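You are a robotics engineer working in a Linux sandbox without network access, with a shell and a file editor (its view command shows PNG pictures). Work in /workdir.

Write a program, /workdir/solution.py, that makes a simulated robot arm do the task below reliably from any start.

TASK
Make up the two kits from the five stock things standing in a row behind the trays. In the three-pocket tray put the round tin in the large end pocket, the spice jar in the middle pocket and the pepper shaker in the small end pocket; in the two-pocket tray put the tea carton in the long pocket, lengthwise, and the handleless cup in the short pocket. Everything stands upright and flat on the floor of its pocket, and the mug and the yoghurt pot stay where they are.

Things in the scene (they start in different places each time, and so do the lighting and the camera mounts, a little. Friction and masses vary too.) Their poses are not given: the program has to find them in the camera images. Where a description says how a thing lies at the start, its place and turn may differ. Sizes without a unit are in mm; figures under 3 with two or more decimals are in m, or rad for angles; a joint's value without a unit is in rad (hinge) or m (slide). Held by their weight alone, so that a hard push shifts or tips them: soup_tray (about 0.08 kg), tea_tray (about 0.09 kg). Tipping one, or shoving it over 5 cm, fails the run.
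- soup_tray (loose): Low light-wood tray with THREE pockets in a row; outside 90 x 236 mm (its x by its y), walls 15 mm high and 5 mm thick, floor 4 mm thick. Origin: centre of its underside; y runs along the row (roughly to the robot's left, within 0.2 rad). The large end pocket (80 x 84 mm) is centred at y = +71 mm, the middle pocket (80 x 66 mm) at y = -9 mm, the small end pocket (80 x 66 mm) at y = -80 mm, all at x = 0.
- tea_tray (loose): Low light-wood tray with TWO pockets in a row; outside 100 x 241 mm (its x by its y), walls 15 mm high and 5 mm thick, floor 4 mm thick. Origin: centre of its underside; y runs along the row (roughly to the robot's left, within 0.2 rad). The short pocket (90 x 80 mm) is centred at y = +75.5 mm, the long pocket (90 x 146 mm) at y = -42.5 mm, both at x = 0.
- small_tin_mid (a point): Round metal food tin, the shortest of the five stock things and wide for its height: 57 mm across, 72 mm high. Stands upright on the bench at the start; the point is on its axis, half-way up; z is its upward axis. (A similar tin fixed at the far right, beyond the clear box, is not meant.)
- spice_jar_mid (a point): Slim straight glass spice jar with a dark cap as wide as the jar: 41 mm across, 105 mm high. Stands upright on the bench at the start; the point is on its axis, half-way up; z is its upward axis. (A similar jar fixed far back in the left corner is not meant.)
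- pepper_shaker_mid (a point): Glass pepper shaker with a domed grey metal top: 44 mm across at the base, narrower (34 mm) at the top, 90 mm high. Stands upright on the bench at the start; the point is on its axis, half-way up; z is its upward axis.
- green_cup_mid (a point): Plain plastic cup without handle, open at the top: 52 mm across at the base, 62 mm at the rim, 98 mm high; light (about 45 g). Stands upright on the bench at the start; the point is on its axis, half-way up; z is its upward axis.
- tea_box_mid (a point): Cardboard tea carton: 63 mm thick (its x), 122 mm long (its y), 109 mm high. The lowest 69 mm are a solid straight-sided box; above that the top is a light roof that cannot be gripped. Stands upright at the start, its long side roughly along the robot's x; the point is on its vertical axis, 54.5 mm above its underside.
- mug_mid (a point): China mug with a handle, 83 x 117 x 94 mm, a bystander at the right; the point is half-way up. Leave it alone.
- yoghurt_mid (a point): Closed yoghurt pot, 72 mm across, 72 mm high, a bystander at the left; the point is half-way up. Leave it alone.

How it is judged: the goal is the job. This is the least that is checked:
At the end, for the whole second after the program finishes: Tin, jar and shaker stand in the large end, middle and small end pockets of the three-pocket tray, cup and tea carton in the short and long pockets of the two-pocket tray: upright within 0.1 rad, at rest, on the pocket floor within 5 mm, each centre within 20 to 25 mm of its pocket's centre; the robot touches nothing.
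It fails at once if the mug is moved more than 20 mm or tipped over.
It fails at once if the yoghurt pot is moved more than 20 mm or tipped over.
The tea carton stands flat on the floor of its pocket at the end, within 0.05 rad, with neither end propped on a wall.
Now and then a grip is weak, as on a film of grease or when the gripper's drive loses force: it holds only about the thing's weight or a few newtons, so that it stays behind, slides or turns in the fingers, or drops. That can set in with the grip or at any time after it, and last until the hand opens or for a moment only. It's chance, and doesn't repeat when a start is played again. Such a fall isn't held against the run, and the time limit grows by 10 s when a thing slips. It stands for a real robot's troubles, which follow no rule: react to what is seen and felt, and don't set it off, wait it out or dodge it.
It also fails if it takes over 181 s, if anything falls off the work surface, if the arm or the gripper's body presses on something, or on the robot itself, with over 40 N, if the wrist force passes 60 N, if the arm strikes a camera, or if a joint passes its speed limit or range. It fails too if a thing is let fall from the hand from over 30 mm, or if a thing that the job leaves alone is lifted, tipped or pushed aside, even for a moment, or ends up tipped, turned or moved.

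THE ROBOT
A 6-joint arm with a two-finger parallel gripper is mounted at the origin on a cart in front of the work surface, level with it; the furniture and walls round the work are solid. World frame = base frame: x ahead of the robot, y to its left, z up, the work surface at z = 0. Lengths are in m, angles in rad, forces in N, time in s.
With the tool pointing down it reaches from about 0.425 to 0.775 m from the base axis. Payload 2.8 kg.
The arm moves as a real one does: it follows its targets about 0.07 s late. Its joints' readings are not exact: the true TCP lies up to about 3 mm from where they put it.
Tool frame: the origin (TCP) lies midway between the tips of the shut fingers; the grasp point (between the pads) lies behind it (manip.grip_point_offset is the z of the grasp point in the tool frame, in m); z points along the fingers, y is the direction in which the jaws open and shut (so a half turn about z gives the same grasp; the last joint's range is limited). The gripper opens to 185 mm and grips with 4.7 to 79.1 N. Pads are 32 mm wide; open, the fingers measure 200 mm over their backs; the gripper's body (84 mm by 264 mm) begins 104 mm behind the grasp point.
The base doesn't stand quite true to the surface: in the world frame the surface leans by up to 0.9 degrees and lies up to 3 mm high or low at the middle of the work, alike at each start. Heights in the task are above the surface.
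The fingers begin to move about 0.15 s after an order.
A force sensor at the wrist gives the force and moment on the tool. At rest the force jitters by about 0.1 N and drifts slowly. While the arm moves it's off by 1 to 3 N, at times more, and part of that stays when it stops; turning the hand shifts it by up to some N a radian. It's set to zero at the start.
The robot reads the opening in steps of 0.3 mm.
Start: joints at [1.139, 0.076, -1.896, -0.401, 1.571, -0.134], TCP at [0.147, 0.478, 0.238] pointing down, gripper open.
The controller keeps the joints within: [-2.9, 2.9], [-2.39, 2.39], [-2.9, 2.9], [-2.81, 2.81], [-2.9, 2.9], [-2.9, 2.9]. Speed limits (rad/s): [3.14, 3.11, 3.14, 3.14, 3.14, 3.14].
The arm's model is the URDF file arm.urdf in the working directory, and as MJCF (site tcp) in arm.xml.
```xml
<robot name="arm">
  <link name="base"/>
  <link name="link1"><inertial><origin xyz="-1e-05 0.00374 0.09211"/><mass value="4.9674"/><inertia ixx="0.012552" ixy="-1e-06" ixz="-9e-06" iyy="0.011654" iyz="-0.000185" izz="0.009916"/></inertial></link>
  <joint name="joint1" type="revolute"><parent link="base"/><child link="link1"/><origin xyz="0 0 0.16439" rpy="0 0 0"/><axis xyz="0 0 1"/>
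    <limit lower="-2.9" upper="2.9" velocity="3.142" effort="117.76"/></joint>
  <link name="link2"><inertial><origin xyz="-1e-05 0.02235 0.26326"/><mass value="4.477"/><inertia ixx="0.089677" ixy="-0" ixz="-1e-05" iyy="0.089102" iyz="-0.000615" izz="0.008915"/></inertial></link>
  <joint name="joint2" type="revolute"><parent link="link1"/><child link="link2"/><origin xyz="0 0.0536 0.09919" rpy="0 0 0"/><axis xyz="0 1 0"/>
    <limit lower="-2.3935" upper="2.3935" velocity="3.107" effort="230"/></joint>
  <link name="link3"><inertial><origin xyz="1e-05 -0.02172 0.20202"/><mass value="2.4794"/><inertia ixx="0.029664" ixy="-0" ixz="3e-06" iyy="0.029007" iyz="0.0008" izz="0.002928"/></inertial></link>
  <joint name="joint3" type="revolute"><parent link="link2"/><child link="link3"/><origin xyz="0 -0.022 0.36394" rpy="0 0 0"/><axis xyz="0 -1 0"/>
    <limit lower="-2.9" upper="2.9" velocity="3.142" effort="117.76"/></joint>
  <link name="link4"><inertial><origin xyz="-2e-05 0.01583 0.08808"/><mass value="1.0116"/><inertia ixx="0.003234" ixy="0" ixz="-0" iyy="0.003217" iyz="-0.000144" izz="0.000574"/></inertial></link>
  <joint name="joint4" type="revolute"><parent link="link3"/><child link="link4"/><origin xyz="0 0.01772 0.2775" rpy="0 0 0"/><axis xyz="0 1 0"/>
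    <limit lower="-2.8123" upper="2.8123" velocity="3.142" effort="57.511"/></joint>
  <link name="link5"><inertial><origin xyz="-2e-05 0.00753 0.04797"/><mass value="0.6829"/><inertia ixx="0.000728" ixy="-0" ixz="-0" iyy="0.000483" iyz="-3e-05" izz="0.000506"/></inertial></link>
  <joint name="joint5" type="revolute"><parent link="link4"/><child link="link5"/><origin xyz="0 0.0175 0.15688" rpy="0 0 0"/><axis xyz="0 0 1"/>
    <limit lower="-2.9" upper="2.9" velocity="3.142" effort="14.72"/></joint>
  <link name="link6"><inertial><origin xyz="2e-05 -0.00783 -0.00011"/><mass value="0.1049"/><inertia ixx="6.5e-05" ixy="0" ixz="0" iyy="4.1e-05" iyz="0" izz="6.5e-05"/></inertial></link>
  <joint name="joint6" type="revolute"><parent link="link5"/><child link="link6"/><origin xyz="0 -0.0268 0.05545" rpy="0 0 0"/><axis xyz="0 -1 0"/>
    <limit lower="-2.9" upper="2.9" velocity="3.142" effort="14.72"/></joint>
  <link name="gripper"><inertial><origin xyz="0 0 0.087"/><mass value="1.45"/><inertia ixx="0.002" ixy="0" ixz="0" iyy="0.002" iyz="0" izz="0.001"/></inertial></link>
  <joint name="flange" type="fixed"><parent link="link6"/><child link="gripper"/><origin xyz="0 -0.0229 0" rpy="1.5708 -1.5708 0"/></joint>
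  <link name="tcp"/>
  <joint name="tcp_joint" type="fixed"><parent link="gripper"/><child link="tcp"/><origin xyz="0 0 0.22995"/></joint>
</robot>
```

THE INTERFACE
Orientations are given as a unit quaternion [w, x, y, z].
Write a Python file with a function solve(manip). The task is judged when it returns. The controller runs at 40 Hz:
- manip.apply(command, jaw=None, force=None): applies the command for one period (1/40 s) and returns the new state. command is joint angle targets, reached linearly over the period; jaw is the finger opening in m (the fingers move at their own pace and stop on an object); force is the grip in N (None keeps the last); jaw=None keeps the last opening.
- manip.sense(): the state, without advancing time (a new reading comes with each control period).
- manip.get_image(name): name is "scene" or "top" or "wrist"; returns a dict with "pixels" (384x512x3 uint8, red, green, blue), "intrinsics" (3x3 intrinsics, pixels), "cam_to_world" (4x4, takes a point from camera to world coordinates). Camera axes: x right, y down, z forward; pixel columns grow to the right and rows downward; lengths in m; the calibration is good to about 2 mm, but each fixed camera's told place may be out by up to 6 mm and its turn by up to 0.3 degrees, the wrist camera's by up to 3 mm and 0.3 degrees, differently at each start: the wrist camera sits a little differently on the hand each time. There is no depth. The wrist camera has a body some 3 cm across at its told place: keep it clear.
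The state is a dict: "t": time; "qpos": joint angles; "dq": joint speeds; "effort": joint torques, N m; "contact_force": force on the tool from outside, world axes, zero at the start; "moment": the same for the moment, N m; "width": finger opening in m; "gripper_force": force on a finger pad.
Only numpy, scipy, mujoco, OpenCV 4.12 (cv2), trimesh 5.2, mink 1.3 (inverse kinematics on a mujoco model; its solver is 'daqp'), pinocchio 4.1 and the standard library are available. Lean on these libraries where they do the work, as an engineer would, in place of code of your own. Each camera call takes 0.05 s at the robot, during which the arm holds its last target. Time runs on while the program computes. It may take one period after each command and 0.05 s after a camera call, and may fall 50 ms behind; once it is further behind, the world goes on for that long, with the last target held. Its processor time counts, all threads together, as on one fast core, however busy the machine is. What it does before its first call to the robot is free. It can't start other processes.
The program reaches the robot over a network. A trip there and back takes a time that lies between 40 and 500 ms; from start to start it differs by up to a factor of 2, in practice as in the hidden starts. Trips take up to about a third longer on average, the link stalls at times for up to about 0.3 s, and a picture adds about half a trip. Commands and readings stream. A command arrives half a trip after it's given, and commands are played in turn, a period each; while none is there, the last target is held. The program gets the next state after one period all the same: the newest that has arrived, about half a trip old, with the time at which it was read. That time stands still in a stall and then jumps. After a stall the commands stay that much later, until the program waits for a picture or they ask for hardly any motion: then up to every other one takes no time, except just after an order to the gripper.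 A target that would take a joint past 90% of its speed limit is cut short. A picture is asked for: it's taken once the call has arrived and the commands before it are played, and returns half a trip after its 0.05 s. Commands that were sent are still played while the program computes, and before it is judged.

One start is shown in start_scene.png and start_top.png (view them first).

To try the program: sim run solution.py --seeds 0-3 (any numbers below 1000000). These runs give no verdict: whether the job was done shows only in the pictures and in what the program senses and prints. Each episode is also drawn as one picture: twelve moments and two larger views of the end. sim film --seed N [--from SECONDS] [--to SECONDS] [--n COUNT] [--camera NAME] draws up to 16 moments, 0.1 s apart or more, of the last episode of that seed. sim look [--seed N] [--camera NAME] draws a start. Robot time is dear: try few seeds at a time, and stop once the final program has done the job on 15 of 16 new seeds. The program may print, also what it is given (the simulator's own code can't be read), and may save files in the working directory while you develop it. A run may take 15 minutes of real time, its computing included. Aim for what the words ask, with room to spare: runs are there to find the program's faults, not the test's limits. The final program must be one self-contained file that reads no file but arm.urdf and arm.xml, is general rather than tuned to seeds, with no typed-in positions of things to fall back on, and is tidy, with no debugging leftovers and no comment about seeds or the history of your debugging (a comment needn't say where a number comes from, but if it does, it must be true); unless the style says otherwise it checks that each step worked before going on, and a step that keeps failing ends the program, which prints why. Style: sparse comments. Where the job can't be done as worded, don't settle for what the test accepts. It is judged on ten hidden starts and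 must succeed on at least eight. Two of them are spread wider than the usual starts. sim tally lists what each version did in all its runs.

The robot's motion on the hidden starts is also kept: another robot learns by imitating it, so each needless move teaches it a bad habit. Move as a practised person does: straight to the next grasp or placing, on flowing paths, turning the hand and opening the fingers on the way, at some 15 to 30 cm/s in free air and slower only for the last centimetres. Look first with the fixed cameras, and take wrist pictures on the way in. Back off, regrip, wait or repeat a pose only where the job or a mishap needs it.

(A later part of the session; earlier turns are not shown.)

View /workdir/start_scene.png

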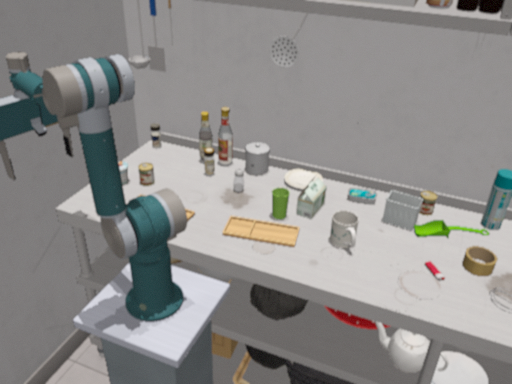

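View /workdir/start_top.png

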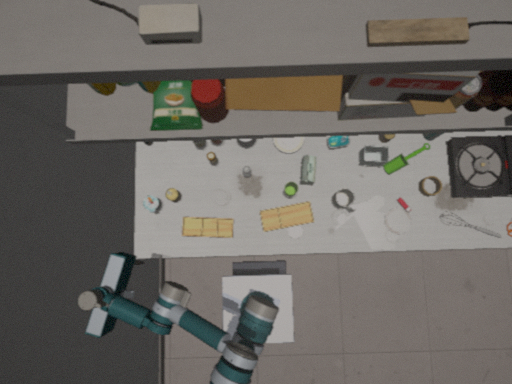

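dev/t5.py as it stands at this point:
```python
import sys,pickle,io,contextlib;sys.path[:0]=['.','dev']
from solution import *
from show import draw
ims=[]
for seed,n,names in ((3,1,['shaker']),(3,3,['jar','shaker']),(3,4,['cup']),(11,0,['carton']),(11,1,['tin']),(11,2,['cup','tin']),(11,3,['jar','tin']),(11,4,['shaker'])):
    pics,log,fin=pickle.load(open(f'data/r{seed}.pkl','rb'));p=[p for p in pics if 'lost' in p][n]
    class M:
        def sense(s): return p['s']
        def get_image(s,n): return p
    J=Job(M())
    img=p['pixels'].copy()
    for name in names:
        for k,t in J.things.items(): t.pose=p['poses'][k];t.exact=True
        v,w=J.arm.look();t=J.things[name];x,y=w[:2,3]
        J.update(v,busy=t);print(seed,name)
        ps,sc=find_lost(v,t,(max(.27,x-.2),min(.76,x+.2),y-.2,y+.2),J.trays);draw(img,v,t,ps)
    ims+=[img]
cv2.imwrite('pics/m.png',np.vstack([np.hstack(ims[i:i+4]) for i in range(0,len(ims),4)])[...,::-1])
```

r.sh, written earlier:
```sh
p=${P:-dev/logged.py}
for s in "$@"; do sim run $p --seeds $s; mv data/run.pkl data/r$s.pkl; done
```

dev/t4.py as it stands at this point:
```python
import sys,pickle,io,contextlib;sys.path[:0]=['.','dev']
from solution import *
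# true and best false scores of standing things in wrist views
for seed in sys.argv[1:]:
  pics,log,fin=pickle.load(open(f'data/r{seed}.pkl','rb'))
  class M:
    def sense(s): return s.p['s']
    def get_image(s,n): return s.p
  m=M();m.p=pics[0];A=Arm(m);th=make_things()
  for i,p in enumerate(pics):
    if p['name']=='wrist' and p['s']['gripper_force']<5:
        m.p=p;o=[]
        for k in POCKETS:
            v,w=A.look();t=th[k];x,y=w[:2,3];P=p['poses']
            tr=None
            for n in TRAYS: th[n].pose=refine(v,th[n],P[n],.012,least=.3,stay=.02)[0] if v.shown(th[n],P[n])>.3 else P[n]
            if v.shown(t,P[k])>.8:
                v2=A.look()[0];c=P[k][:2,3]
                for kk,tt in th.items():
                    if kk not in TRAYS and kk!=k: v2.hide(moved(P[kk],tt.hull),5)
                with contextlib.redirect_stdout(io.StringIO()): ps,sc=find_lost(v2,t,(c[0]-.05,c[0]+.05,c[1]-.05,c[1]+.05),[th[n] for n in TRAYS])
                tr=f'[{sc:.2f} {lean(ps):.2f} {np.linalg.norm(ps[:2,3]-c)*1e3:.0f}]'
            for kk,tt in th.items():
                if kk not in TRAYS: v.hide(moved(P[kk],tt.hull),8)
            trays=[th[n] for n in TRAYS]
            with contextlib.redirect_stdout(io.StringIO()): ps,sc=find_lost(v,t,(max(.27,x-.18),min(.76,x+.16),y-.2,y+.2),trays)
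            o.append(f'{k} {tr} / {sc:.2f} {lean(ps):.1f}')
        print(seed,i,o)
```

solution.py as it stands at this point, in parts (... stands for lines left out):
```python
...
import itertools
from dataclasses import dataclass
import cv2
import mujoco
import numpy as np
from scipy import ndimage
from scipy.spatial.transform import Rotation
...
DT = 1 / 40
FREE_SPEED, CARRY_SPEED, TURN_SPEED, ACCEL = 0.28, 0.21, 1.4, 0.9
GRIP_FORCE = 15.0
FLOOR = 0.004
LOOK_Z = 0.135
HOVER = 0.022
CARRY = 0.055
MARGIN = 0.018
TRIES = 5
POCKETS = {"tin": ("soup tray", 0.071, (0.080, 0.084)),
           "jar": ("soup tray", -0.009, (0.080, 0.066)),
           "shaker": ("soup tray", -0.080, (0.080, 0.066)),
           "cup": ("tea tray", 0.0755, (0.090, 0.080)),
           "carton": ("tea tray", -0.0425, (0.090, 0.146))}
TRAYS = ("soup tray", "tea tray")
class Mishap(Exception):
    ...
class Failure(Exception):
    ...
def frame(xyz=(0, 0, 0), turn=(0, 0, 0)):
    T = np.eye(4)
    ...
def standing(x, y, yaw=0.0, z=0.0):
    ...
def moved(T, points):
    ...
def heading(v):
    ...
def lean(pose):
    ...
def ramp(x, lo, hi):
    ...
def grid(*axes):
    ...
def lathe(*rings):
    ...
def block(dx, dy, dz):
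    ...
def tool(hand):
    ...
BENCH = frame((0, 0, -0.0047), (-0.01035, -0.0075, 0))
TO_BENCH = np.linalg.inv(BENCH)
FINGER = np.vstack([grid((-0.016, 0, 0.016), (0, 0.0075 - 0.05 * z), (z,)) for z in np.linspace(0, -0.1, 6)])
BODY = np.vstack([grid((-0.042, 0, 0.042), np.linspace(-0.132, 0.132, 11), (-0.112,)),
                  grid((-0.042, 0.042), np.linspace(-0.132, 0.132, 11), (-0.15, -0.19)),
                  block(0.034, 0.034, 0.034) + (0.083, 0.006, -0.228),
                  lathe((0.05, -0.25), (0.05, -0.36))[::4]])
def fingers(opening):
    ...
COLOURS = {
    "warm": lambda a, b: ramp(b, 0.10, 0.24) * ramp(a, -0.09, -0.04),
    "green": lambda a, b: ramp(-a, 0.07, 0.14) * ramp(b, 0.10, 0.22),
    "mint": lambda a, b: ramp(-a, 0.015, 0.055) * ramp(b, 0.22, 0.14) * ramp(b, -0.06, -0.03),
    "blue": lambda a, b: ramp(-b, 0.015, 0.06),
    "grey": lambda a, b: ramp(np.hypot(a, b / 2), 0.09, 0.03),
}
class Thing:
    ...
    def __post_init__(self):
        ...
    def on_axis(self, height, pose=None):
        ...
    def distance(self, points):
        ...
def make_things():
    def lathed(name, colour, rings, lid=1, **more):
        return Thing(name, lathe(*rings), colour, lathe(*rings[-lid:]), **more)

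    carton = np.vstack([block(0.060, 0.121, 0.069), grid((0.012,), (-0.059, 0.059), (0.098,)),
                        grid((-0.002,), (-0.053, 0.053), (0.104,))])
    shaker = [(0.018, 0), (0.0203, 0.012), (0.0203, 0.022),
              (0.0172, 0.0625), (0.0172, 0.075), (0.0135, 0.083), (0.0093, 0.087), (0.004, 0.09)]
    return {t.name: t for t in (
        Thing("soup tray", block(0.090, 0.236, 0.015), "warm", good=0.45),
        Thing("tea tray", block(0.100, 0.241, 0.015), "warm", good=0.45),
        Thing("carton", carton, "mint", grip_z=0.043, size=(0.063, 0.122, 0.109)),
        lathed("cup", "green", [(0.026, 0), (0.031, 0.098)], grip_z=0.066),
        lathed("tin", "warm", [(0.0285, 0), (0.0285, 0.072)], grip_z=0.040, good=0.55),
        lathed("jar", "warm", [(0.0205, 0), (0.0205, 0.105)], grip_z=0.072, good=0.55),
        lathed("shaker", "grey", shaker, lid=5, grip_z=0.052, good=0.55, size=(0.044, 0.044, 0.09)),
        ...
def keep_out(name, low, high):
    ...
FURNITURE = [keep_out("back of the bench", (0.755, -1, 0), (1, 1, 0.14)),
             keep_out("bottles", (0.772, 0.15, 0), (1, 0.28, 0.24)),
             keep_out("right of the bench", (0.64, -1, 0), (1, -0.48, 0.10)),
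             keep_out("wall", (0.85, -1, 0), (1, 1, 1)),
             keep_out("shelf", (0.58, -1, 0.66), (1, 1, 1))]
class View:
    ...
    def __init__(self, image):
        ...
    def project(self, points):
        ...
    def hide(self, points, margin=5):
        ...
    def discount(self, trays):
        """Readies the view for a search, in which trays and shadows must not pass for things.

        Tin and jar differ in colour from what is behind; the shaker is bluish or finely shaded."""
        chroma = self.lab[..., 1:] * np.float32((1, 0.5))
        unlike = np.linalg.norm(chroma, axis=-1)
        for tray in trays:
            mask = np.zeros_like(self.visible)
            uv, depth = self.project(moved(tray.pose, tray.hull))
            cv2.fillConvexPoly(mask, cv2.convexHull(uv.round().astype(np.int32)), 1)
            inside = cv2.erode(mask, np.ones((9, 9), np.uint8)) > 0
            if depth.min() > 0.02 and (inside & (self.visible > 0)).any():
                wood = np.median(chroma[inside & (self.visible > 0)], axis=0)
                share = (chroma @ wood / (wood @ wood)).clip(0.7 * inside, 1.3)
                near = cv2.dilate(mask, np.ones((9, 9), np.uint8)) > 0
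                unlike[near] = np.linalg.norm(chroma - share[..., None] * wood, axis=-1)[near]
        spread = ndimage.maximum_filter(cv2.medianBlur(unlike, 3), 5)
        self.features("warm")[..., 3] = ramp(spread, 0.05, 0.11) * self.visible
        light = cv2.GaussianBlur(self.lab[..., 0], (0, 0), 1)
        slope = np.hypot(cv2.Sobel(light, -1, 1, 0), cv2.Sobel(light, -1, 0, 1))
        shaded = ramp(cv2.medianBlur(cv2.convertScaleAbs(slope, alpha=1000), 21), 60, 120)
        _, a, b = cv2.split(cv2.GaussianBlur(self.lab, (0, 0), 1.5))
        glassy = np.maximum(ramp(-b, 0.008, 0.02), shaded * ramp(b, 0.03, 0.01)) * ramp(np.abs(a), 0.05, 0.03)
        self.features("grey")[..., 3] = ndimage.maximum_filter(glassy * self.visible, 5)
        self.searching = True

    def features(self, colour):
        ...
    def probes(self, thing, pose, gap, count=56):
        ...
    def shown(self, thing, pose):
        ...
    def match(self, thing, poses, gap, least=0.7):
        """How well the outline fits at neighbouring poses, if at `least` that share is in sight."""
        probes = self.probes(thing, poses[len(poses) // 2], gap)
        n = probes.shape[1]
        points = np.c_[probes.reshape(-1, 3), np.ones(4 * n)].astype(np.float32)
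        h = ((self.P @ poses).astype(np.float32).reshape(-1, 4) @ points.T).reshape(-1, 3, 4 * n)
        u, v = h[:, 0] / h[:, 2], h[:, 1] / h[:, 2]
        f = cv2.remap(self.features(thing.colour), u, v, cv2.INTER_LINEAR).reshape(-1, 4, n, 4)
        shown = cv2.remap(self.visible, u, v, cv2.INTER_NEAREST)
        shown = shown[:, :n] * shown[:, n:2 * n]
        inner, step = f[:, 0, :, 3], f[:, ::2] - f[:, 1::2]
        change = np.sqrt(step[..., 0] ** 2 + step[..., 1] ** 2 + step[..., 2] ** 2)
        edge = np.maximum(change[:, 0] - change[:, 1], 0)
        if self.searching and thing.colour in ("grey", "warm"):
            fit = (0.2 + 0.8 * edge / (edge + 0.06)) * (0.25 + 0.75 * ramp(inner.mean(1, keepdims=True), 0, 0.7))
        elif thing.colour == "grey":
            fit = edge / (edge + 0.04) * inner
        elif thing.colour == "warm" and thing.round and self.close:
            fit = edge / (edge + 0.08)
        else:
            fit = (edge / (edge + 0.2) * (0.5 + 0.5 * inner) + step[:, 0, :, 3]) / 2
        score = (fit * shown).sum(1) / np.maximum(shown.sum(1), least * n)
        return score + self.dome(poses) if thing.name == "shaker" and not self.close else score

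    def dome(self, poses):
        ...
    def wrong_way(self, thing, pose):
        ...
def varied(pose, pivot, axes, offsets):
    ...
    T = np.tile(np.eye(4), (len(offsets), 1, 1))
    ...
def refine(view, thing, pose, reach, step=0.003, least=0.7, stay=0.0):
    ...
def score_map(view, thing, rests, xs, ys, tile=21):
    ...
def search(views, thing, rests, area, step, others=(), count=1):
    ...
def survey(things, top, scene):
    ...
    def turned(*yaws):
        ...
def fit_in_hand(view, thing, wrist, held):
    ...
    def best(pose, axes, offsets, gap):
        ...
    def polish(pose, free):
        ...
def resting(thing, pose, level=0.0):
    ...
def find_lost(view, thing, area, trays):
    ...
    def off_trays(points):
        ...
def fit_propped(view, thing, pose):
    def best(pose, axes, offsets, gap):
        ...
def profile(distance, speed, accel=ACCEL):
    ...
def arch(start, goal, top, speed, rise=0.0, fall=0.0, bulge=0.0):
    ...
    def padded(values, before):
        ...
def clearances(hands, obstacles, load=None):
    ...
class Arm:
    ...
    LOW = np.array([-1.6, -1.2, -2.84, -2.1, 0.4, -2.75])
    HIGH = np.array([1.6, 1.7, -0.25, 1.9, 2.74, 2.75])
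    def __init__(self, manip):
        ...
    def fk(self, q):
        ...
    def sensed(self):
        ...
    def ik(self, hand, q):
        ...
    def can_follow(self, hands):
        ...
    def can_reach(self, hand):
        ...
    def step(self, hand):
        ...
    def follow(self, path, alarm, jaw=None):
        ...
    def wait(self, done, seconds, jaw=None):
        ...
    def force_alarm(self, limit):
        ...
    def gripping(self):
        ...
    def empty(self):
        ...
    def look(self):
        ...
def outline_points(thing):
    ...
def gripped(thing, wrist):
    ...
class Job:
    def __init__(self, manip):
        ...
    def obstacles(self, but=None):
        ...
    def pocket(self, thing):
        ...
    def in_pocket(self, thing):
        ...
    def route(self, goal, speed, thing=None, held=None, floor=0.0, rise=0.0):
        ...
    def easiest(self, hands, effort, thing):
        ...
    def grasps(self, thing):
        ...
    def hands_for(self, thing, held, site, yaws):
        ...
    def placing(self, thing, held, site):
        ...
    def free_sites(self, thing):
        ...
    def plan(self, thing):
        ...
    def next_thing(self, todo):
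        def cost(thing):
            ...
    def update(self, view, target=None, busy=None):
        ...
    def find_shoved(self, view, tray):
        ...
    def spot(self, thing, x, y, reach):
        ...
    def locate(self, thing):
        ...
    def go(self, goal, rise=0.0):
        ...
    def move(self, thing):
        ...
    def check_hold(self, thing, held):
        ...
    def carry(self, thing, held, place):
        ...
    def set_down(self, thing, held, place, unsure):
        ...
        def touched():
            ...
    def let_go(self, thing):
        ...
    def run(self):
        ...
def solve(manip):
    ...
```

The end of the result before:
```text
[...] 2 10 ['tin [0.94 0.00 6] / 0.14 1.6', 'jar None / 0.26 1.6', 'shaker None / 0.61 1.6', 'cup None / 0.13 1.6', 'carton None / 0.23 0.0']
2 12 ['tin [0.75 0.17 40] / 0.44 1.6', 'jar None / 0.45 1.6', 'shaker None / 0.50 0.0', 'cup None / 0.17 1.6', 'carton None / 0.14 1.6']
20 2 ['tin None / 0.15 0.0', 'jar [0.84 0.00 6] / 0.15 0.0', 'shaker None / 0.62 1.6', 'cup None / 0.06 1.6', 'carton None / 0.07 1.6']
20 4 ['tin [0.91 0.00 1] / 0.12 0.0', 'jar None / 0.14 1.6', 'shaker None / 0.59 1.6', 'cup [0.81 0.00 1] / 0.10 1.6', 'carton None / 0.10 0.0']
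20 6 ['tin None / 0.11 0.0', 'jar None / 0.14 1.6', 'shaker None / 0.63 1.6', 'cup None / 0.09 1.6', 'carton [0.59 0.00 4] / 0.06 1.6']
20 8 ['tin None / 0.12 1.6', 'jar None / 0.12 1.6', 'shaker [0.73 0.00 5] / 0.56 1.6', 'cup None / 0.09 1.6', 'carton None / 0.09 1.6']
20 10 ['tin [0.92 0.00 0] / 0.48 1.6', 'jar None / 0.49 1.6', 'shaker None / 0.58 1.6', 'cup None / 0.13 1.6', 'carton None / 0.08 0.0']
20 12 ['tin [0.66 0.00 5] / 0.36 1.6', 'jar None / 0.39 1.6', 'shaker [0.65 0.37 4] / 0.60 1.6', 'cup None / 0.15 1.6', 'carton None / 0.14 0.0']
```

```bash
cd /workdir; export OMP_NUM_THREADS=1; python - <<'E'
s=open('solution.py').read()
def rep(a,b):
    global s
    assert s.count(a)==1,(s.count(a),a)
    s=s.replace(a,b)
rep("ndimage.maximum_filter(glassy * self.visible, 5)","glassy * self.visible")
rep('''            fit = (0.2 + 0.8''','''            if thing.colour == "grey":
                core = [(w[:, n:2 * n] + w.mean(1, keepdims=True)) / 2 for w in (u, v)]
                inner = 0.8 * cv2.remap(self.features("grey"), *core, cv2.INTER_NEAREST)[..., 3]
            fit = (0.2 + 0.8''')
open('solution.py','w').write(s)
E
sed -i "s/for k in POCKETS:/for k in ['shaker']:/" dev/t4.py
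python dev/t5.py | grep -A1 shaker & python dev/t4.py 2 >a.txt & python dev/t4.py 20 > b.txt; wait; cat a.txt b.txt; rm a.txt b.txt
```

```text
3 shaker
    lost [(0.76, [0.493, -0.288, 0.02], [0.93, -0.36, 0.0]), (0.63, [0.293, -0.271, 0.04], [-0.2, 0.93, -0.31]), (0.58, [0.28, -0.271, 0.02], [-0.11, 0.99, 0.0])]
--
3 shaker
    lost [(0.66, [0.349, -0.097, 0.02], [-0.94, 0.33, 0.0]), (0.63, [0.493, -0.287, 0.02], [0.94, -0.34, 0.0]), (0.61, [0.419, -0.217, 0.02], [-0.02, 1.0, 0.0])]
--
11 shaker
    lost [(0.71, [0.505, -0.053, 0.02], [-0.99, 0.12, 0.0]), (0.67, [0.507, -0.054, 0.029], [-0.97, 0.13, -0.18]), (0.61, [0.512, -0.052, 0.02], [1.0, -0.09, 0.0])]
2 2 ['shaker [0.70 0.00 10] / 0.61 1.6']
2 4 ['shaker [0.81 0.00 2] / 0.65 1.6']
2 6 ['shaker None / 0.52 1.6']
2 8 ['shaker None / 0.55 1.6']
2 10 ['shaker None / 0.61 1.6']
2 12 ['shaker None / 0.56 1.6']
20 2 ['shaker None / 0.62 1.6']
20 4 ['shaker None / 0.59 1.6']
20 6 ['shaker None / 0.63 1.6']
20 8 ['shaker [0.73 0.00 5] / 0.54 1.6']
20 10 ['shaker None / 0.54 1.6']
20 12 ['shaker [0.79 0.00 4] / 0.60 1.6']
```

```bash
cd /workdir; export OMP_NUM_THREADS=1; sed -i 's/alpha=1000), 21), 60, 120)/alpha=1000), 21), 60.0, 120.0)/' solution.py
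python dev/t5.py | grep -A1 shaker & python dev/t4.py 2 >a.txt & python dev/t4.py 20 > b.txt; wait; cat a.txt b.txt; rm a.txt b.txt
```

```text
3 shaker
    lost [(0.76, [0.493, -0.288, 0.02], [0.93, -0.36, 0.0]), (0.57, [0.488, -0.285, 0.02], [-0.87, 0.49, 0.0]), (0.57, [0.471, -0.281, 0.045], [0.0, 0.0, 1.0])]
--
3 shaker
    lost [(0.63, [0.493, -0.287, 0.02], [0.94, -0.34, 0.0]), (0.56, [0.488, -0.283, 0.02], [-0.94, 0.34, 0.0]), (0.46, [0.516, -0.272, 0.045], [0.0, 0.0, 1.0])]
--
11 shaker
    lost [(0.71, [0.505, -0.053, 0.02], [-0.99, 0.12, 0.0]), (0.67, [0.507, -0.054, 0.029], [-0.97, 0.13, -0.18]), (0.61, [0.512, -0.052, 0.02], [1.0, -0.09, 0.0])]
2 2 ['shaker [0.70 0.00 10] / 0.30 1.6']
2 4 ['shaker [0.81 0.00 2] / 0.44 1.6']
2 6 ['shaker None / 0.30 1.6']
2 8 ['shaker None / 0.29 1.6']
2 10 ['shaker None / 0.33 1.6']
2 12 ['shaker None / 0.32 0.0']
20 2 ['shaker None / 0.33 0.0']
20 4 ['shaker None / 0.32 1.6']
20 6 ['shaker None / 0.37 1.6']
20 8 ['shaker [0.73 0.00 5] / 0.32 1.6']
20 10 ['shaker None / 0.32 1.6']
20 12 ['shaker [0.78 0.00 4] / 0.29 1.6']
```

```bash
cd /workdir; sed -i 's/grip_z=0.052, good=0.55/grip_z=0.052, good=0.52/' solution.py; sh dev/r.sh 3 12 16
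```

```text
seed 3: ran (53.03 s, 3.42 s of it while the program computed)
  peaks (forces smoothed over 0.04 s; joint_speed as a share of its limit): {'wrist_N': 12.95, 'joint_speed': 0.4}
  printed:
    tin 0.0
        tin [3.  8.3] 0.88 1.0 False
      grip [0.661 0.283 0.04  0.023 0.    0.087] 5.4167 0.05698 14.832847863435745
        [0.84 0.89] [[0.033, -0.0, 0.001], [-0.002, -0.0, -0.002]]
      held [-1.5 -0.7  0. ] [ 0. -0. -1.] False 0.05698 9.2167 [ 0.347 -0.187  0.044  0.023 -0.     0.075]
        soup tray [-1.5 -4.1] 0.89 0.62 False
      touch 0.0 -1.5 3.8 10.1167
    jar 10.3667
        jar [-2.6 -1.9] 0.84 1.0 False
        shaker [7.1 5.3] 0.77 1.0 False
      grip [0.536 0.043 0.072 0.023 0.    0.071] 13.7167 0.040404 15.002671480178833
        [0.83 0.88] [[-0.0, 0.0, -0.0], [-0.001, -0.0, 0.001]]
      held [-0.7  0.   0. ] [-0.  0. -1.] False 0.040404 16.475 [ 0.348 -0.271  0.076  0.023  0.001  0.059]
        soup tray [ 0.4 -0.4] 0.9 0.64 True
      touch 0.3 -1.5 3.8 17.35
    carton 17.6083
        carton [-3.4 -0.4] 0.57 1.0 False
      grip [ 0.584 -0.346  0.043 -0.148  0.     0.093] 20.9667 0.062937 13.576868176460266
        [0.62 0.82] [[0.001, 0.0, 0.0], [-0.009, -0.003, 0.02]]
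      held [-8.9 -3.1 20.1] [ 0.  0. -1.] True 0.062937 24.4833 [0.372 0.169 0.047 1.437 0.    0.081]
        tea tray [0.  2.3] 0.87 0.41 False
      touch -15.0 -16.1 -0.7 28.0083
        tea tray [-0.7 -2.3] 0.88 0.96 True
        lost [(0.65, [0.378, 0.179, 0.058], [0.0, 0.0, 1.0]), (0.64, [0.377, 0.178, 0.055], [0.0, -0.01, 1.0]), (0.61, [0.378, 0.179, 0.058], [0.0, 0.0, 1.0])]
    shaker 30.0417
        shaker [-3.  -2.3] 0.74 1.0 True
      grip [0.643 0.179 0.052 0.05  0.    0.074] 34.6667 0.033929 14.805697629233237
        [0.85 0.88] [[-0.021, -0.0, 0.0], [0.0, 0.001, 0.002]]
      held [0.  0.7 0. ] [ 0. -0. -1.] False 0.033929 39.6 [ 0.351 -0.343  0.057 -0.75  -0.002  0.062]
        soup tray [0.  0.7] 0.9 0.59 True
      touch 0.3 -1.5 7.9 40.475
    cup 40.725
        cup [-1.1 -2.6] 0.8 1.0 False
      grip [ 0.661 -0.037  0.066  0.     0.     0.092] 44.75 0.059052 15.00447535559033
        [0.66 0.78] [[-0.001, -0.0, 0.0], [-0.002, -0.0, 0.003]]
      held [-2.5 -0.1  0. ] [-0.  0. -1.] False 0.059052 48.7583 [0.387 0.285 0.07  1.2   0.    0.08 ]
        tea tray [ 0.4 -0.4] 0.9 0.34 True
      touch -0.2 -1.5 7.5 49.6583
    Both kits are made up.
seed 3 drawn, picture: /workdir/pics/film_37_3.png
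1 run
seed 12: ran (51.35 s, 1.78 s of it while the program computed)
  peaks (forces smoothed over 0.04 s; joint_speed as a share of its limit): {'wrist_N': 14.75, 'joint_speed': 0.57}
  printed:
    shaker 0.0
        shaker [-1.1 -0.4] 0.8 1.0 False
      grip [0.615 0.252 0.052 0.023 0.    0.074] 5.375 0.034188 14.880819169156894
        [0.9 0.9] [[0.01, -0.0, 0.0], [-0.002, -0.001, -0.001]]
      held [-2.3 -1.5  0. ] [ 0.  0. -1.] False 0.034188 10.325 [ 0.398 -0.366  0.056  0.023 -0.001  0.062]
        soup tray [ 3.8 -6.4] 0.89 0.68 False
      touch 0.4 -1.5 5.1 11.3
    cup 11.55
        cup [ 6.  -7.5] 0.81 1.0 False
      grip [ 0.547 -0.287  0.066  0.023  0.     0.092] 14.5583 0.059570000000000005 14.424860159826949
        [0.65 0.82] [[0.021, -0.0, 0.0], [-0.003, 0.002, 0.001]]
      held [-3.3  2.3 -0. ] [-0. -0. -1.] False 0.059570000000000005 18.7083 [0.357 0.36  0.069 0.023 0.001 0.08 ]
        tea tray [ 0. -3.] 0.9 0.75 False
      touch -0.2 -1.5 5.9 19.6583
    carton 19.9
        carton [-2.2 -1.5] 0.61 1.0 False
        tin [ 1.9 -4.9] 0.9 0.79 False
      grip [ 0.617  0.151  0.043 -0.238  0.     0.085] 23.4833 0.062937 15.57749480009079
        [0.71 0.76] [[0.082, -0.0, 0.003], [-0.001, 0.0, -0.002]]
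      held [-0.8  0.   0. ] [-0.  0. -1.] False 0.062937 25.825 [ 0.339  0.24   0.047 -1.724  0.     0.081]
        tea tray [ 0.4 -0.7] 0.92 0.34 True
      touch -0.1 -1.5 7.9 26.775
    jar 27.0333
        jar [ 1.9 -2.6] 0.8 1.0 False
      grip [0.591 0.064 0.072 0.02  0.    0.071] 31.0667 0.040404 15.00229462981224
        [0.73 0.88] [[0.01, -0.0, 0.0], [-0.002, -0.001, 0.004]]
      held [-2.1 -0.8 -0. ] [-0. -0. -1.] False 0.040404 34.0583 [ 0.41  -0.302  0.075  0.82   0.001  0.059]
        soup tray [0.  0.4] 0.91 0.77 True
      touch -12.0 -12.7 5.5 38.7917
        mug [  5.2 -10.1] 0.84 1.0 False
        soup tray [-0.4  0. ] 0.91 0.89 True
        lost [(0.9, [0.412, -0.302, 0.056], [0.0, 0.0, 1.0]), (0.84, [0.411, -0.302, 0.054], [0.01, -0.0, 1.0]), (0.56, [0.39, -0.348, 0.025], [-0.31, -0.95, 0.0])]
    tin 40.4167
        tin [0.7 0.8] 0.88 1.0 True
      grip [ 0.626 -0.024  0.04   0.05   0.     0.087] 44.4167 0.05698 15.002526193857193
        [0.88 0.88] [[0.012, -0.0, 0.0], [-0.001, -0.001, -0.001]]
      held [-0.7  0.   0. ] [-0. -0. -1.] False 0.05698 46.7167 [ 0.421 -0.222  0.044  0.65   0.     0.075]
        soup tray [0. 0.] 0.91 0.54 True
      touch 0.1 -1.5 11.9 47.65
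    Both kits are made up.
seed 12 drawn, picture: /workdir/pics/film_38_12.png
1 run
seed 16: ran (40.73 s, 1.39 s of it while the program computed)
  peaks (forces smoothed over 0.04 s; joint_speed as a share of its limit): {'wrist_N': 12.98, 'joint_speed': 0.57}
  printed:
    carton 0.0
        carton [1.9 6.8] 0.58 1.0 False
      grip [0.582 0.191 0.043 0.259 0.    0.093] 5.1667 0.062937 14.980885684490204
        [0.63 0.73] [[0.001, -0.0, 0.0], [-0.006, -0.001, 0.002]]
      held [-6.  -0.7  0. ] [ 0. -0. -1.] False 0.062937 7.1833 [ 0.442  0.035  0.047  1.714 -0.     0.081]
        shaker [10.5 -5.3] 0.71 1.0 False
        tea tray [ 3.8 -3. ] 0.91 0.36 False
      touch -0.1 -1.5 11.7 8.1167
    shaker 8.375
        shaker [-6.   0.4] 0.77 1.0 True
        cup [ 4.9 -3.8] 0.68 1.0 False
        tea tray [-2.6  1.1] 0.83 0.68 True
      grip [0.55  0.058 0.052 0.961 0.    0.074] 11.6667 0.034447 14.84747585151247
        [0.61 0.92] [[0.043, -0.0, 0.001], [-0.004, -0.001, 0.003]]
      held [-3.5 -1.5 -0. ] [ 0. -0. -1.] False 0.034447 15.6 [ 0.385 -0.377  0.056  0.961 -0.     0.062]
        soup tray [ 3.  -3.4] 0.9 0.57 False
      touch 0.4 -1.5 4.3 16.4833
    tin 16.725
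        tin [ 1.9 -1.1] 0.88 1.0 False
      grip [ 0.598 -0.224  0.04  -0.039  0.     0.087] 20.0417 0.05698 14.675703048706055
        [0.87 0.88] [[0.01, 0.0, 0.0], [-0.0, -0.001, -0.001]]
      held [ 0.  -0.7  0. ] [-0.  0. -1.] False 0.05698 21.8917 [ 0.396 -0.23   0.044 -0.039  0.001  0.075]
        soup tray [-2.3  0.8] 0.89 0.61 True
      touch -0.1 -1.5 10.3 22.825
    jar 23.0667
        jar [ 0.4 -1.5] 0.8 1.0 False
        tea tray [-1.5  1.5] 0.91 0.39 True
      grip [ 0.572 -0.016  0.072 -0.039  0.     0.071] 26.3167 0.040404 14.991312772035599
        [0.8  0.87] [[-0.01, -0.0, 0.0], [-0.002, -0.0, 0.006]]
      held [ 0. -0. -0.] [-0. -0. -1.] False 0.040404 28.9667 [ 0.389 -0.309  0.076  0.761  0.001  0.059]
        soup tray [ 1.5 -1.1] 0.89 0.61 True
      touch 0.3 -1.5 7.5 29.85
    cup 30.1
      grip [ 0.664 -0.002  0.066  0.011  0.     0.092] 33.3333 0.059570000000000005 14.988636432099156
        [0.63 0.78] [[0.022, 0.0, 0.0], [-0.005, 0.001, 0.002]]
      held [-5.3  0.6 -0. ] [ 0.  0. -1.] False 0.059570000000000005 36.325 [ 0.425  0.15   0.071 -0.789 -0.002  0.08 ]
        tea tray [1.1 1.5] 0.91 0.34 True
      touch -0.2 -1.5 4.4 37.2333
    Both kits are made up.
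seed 16 drawn, picture: /workdir/pics/film_39_16.png
1 run
```

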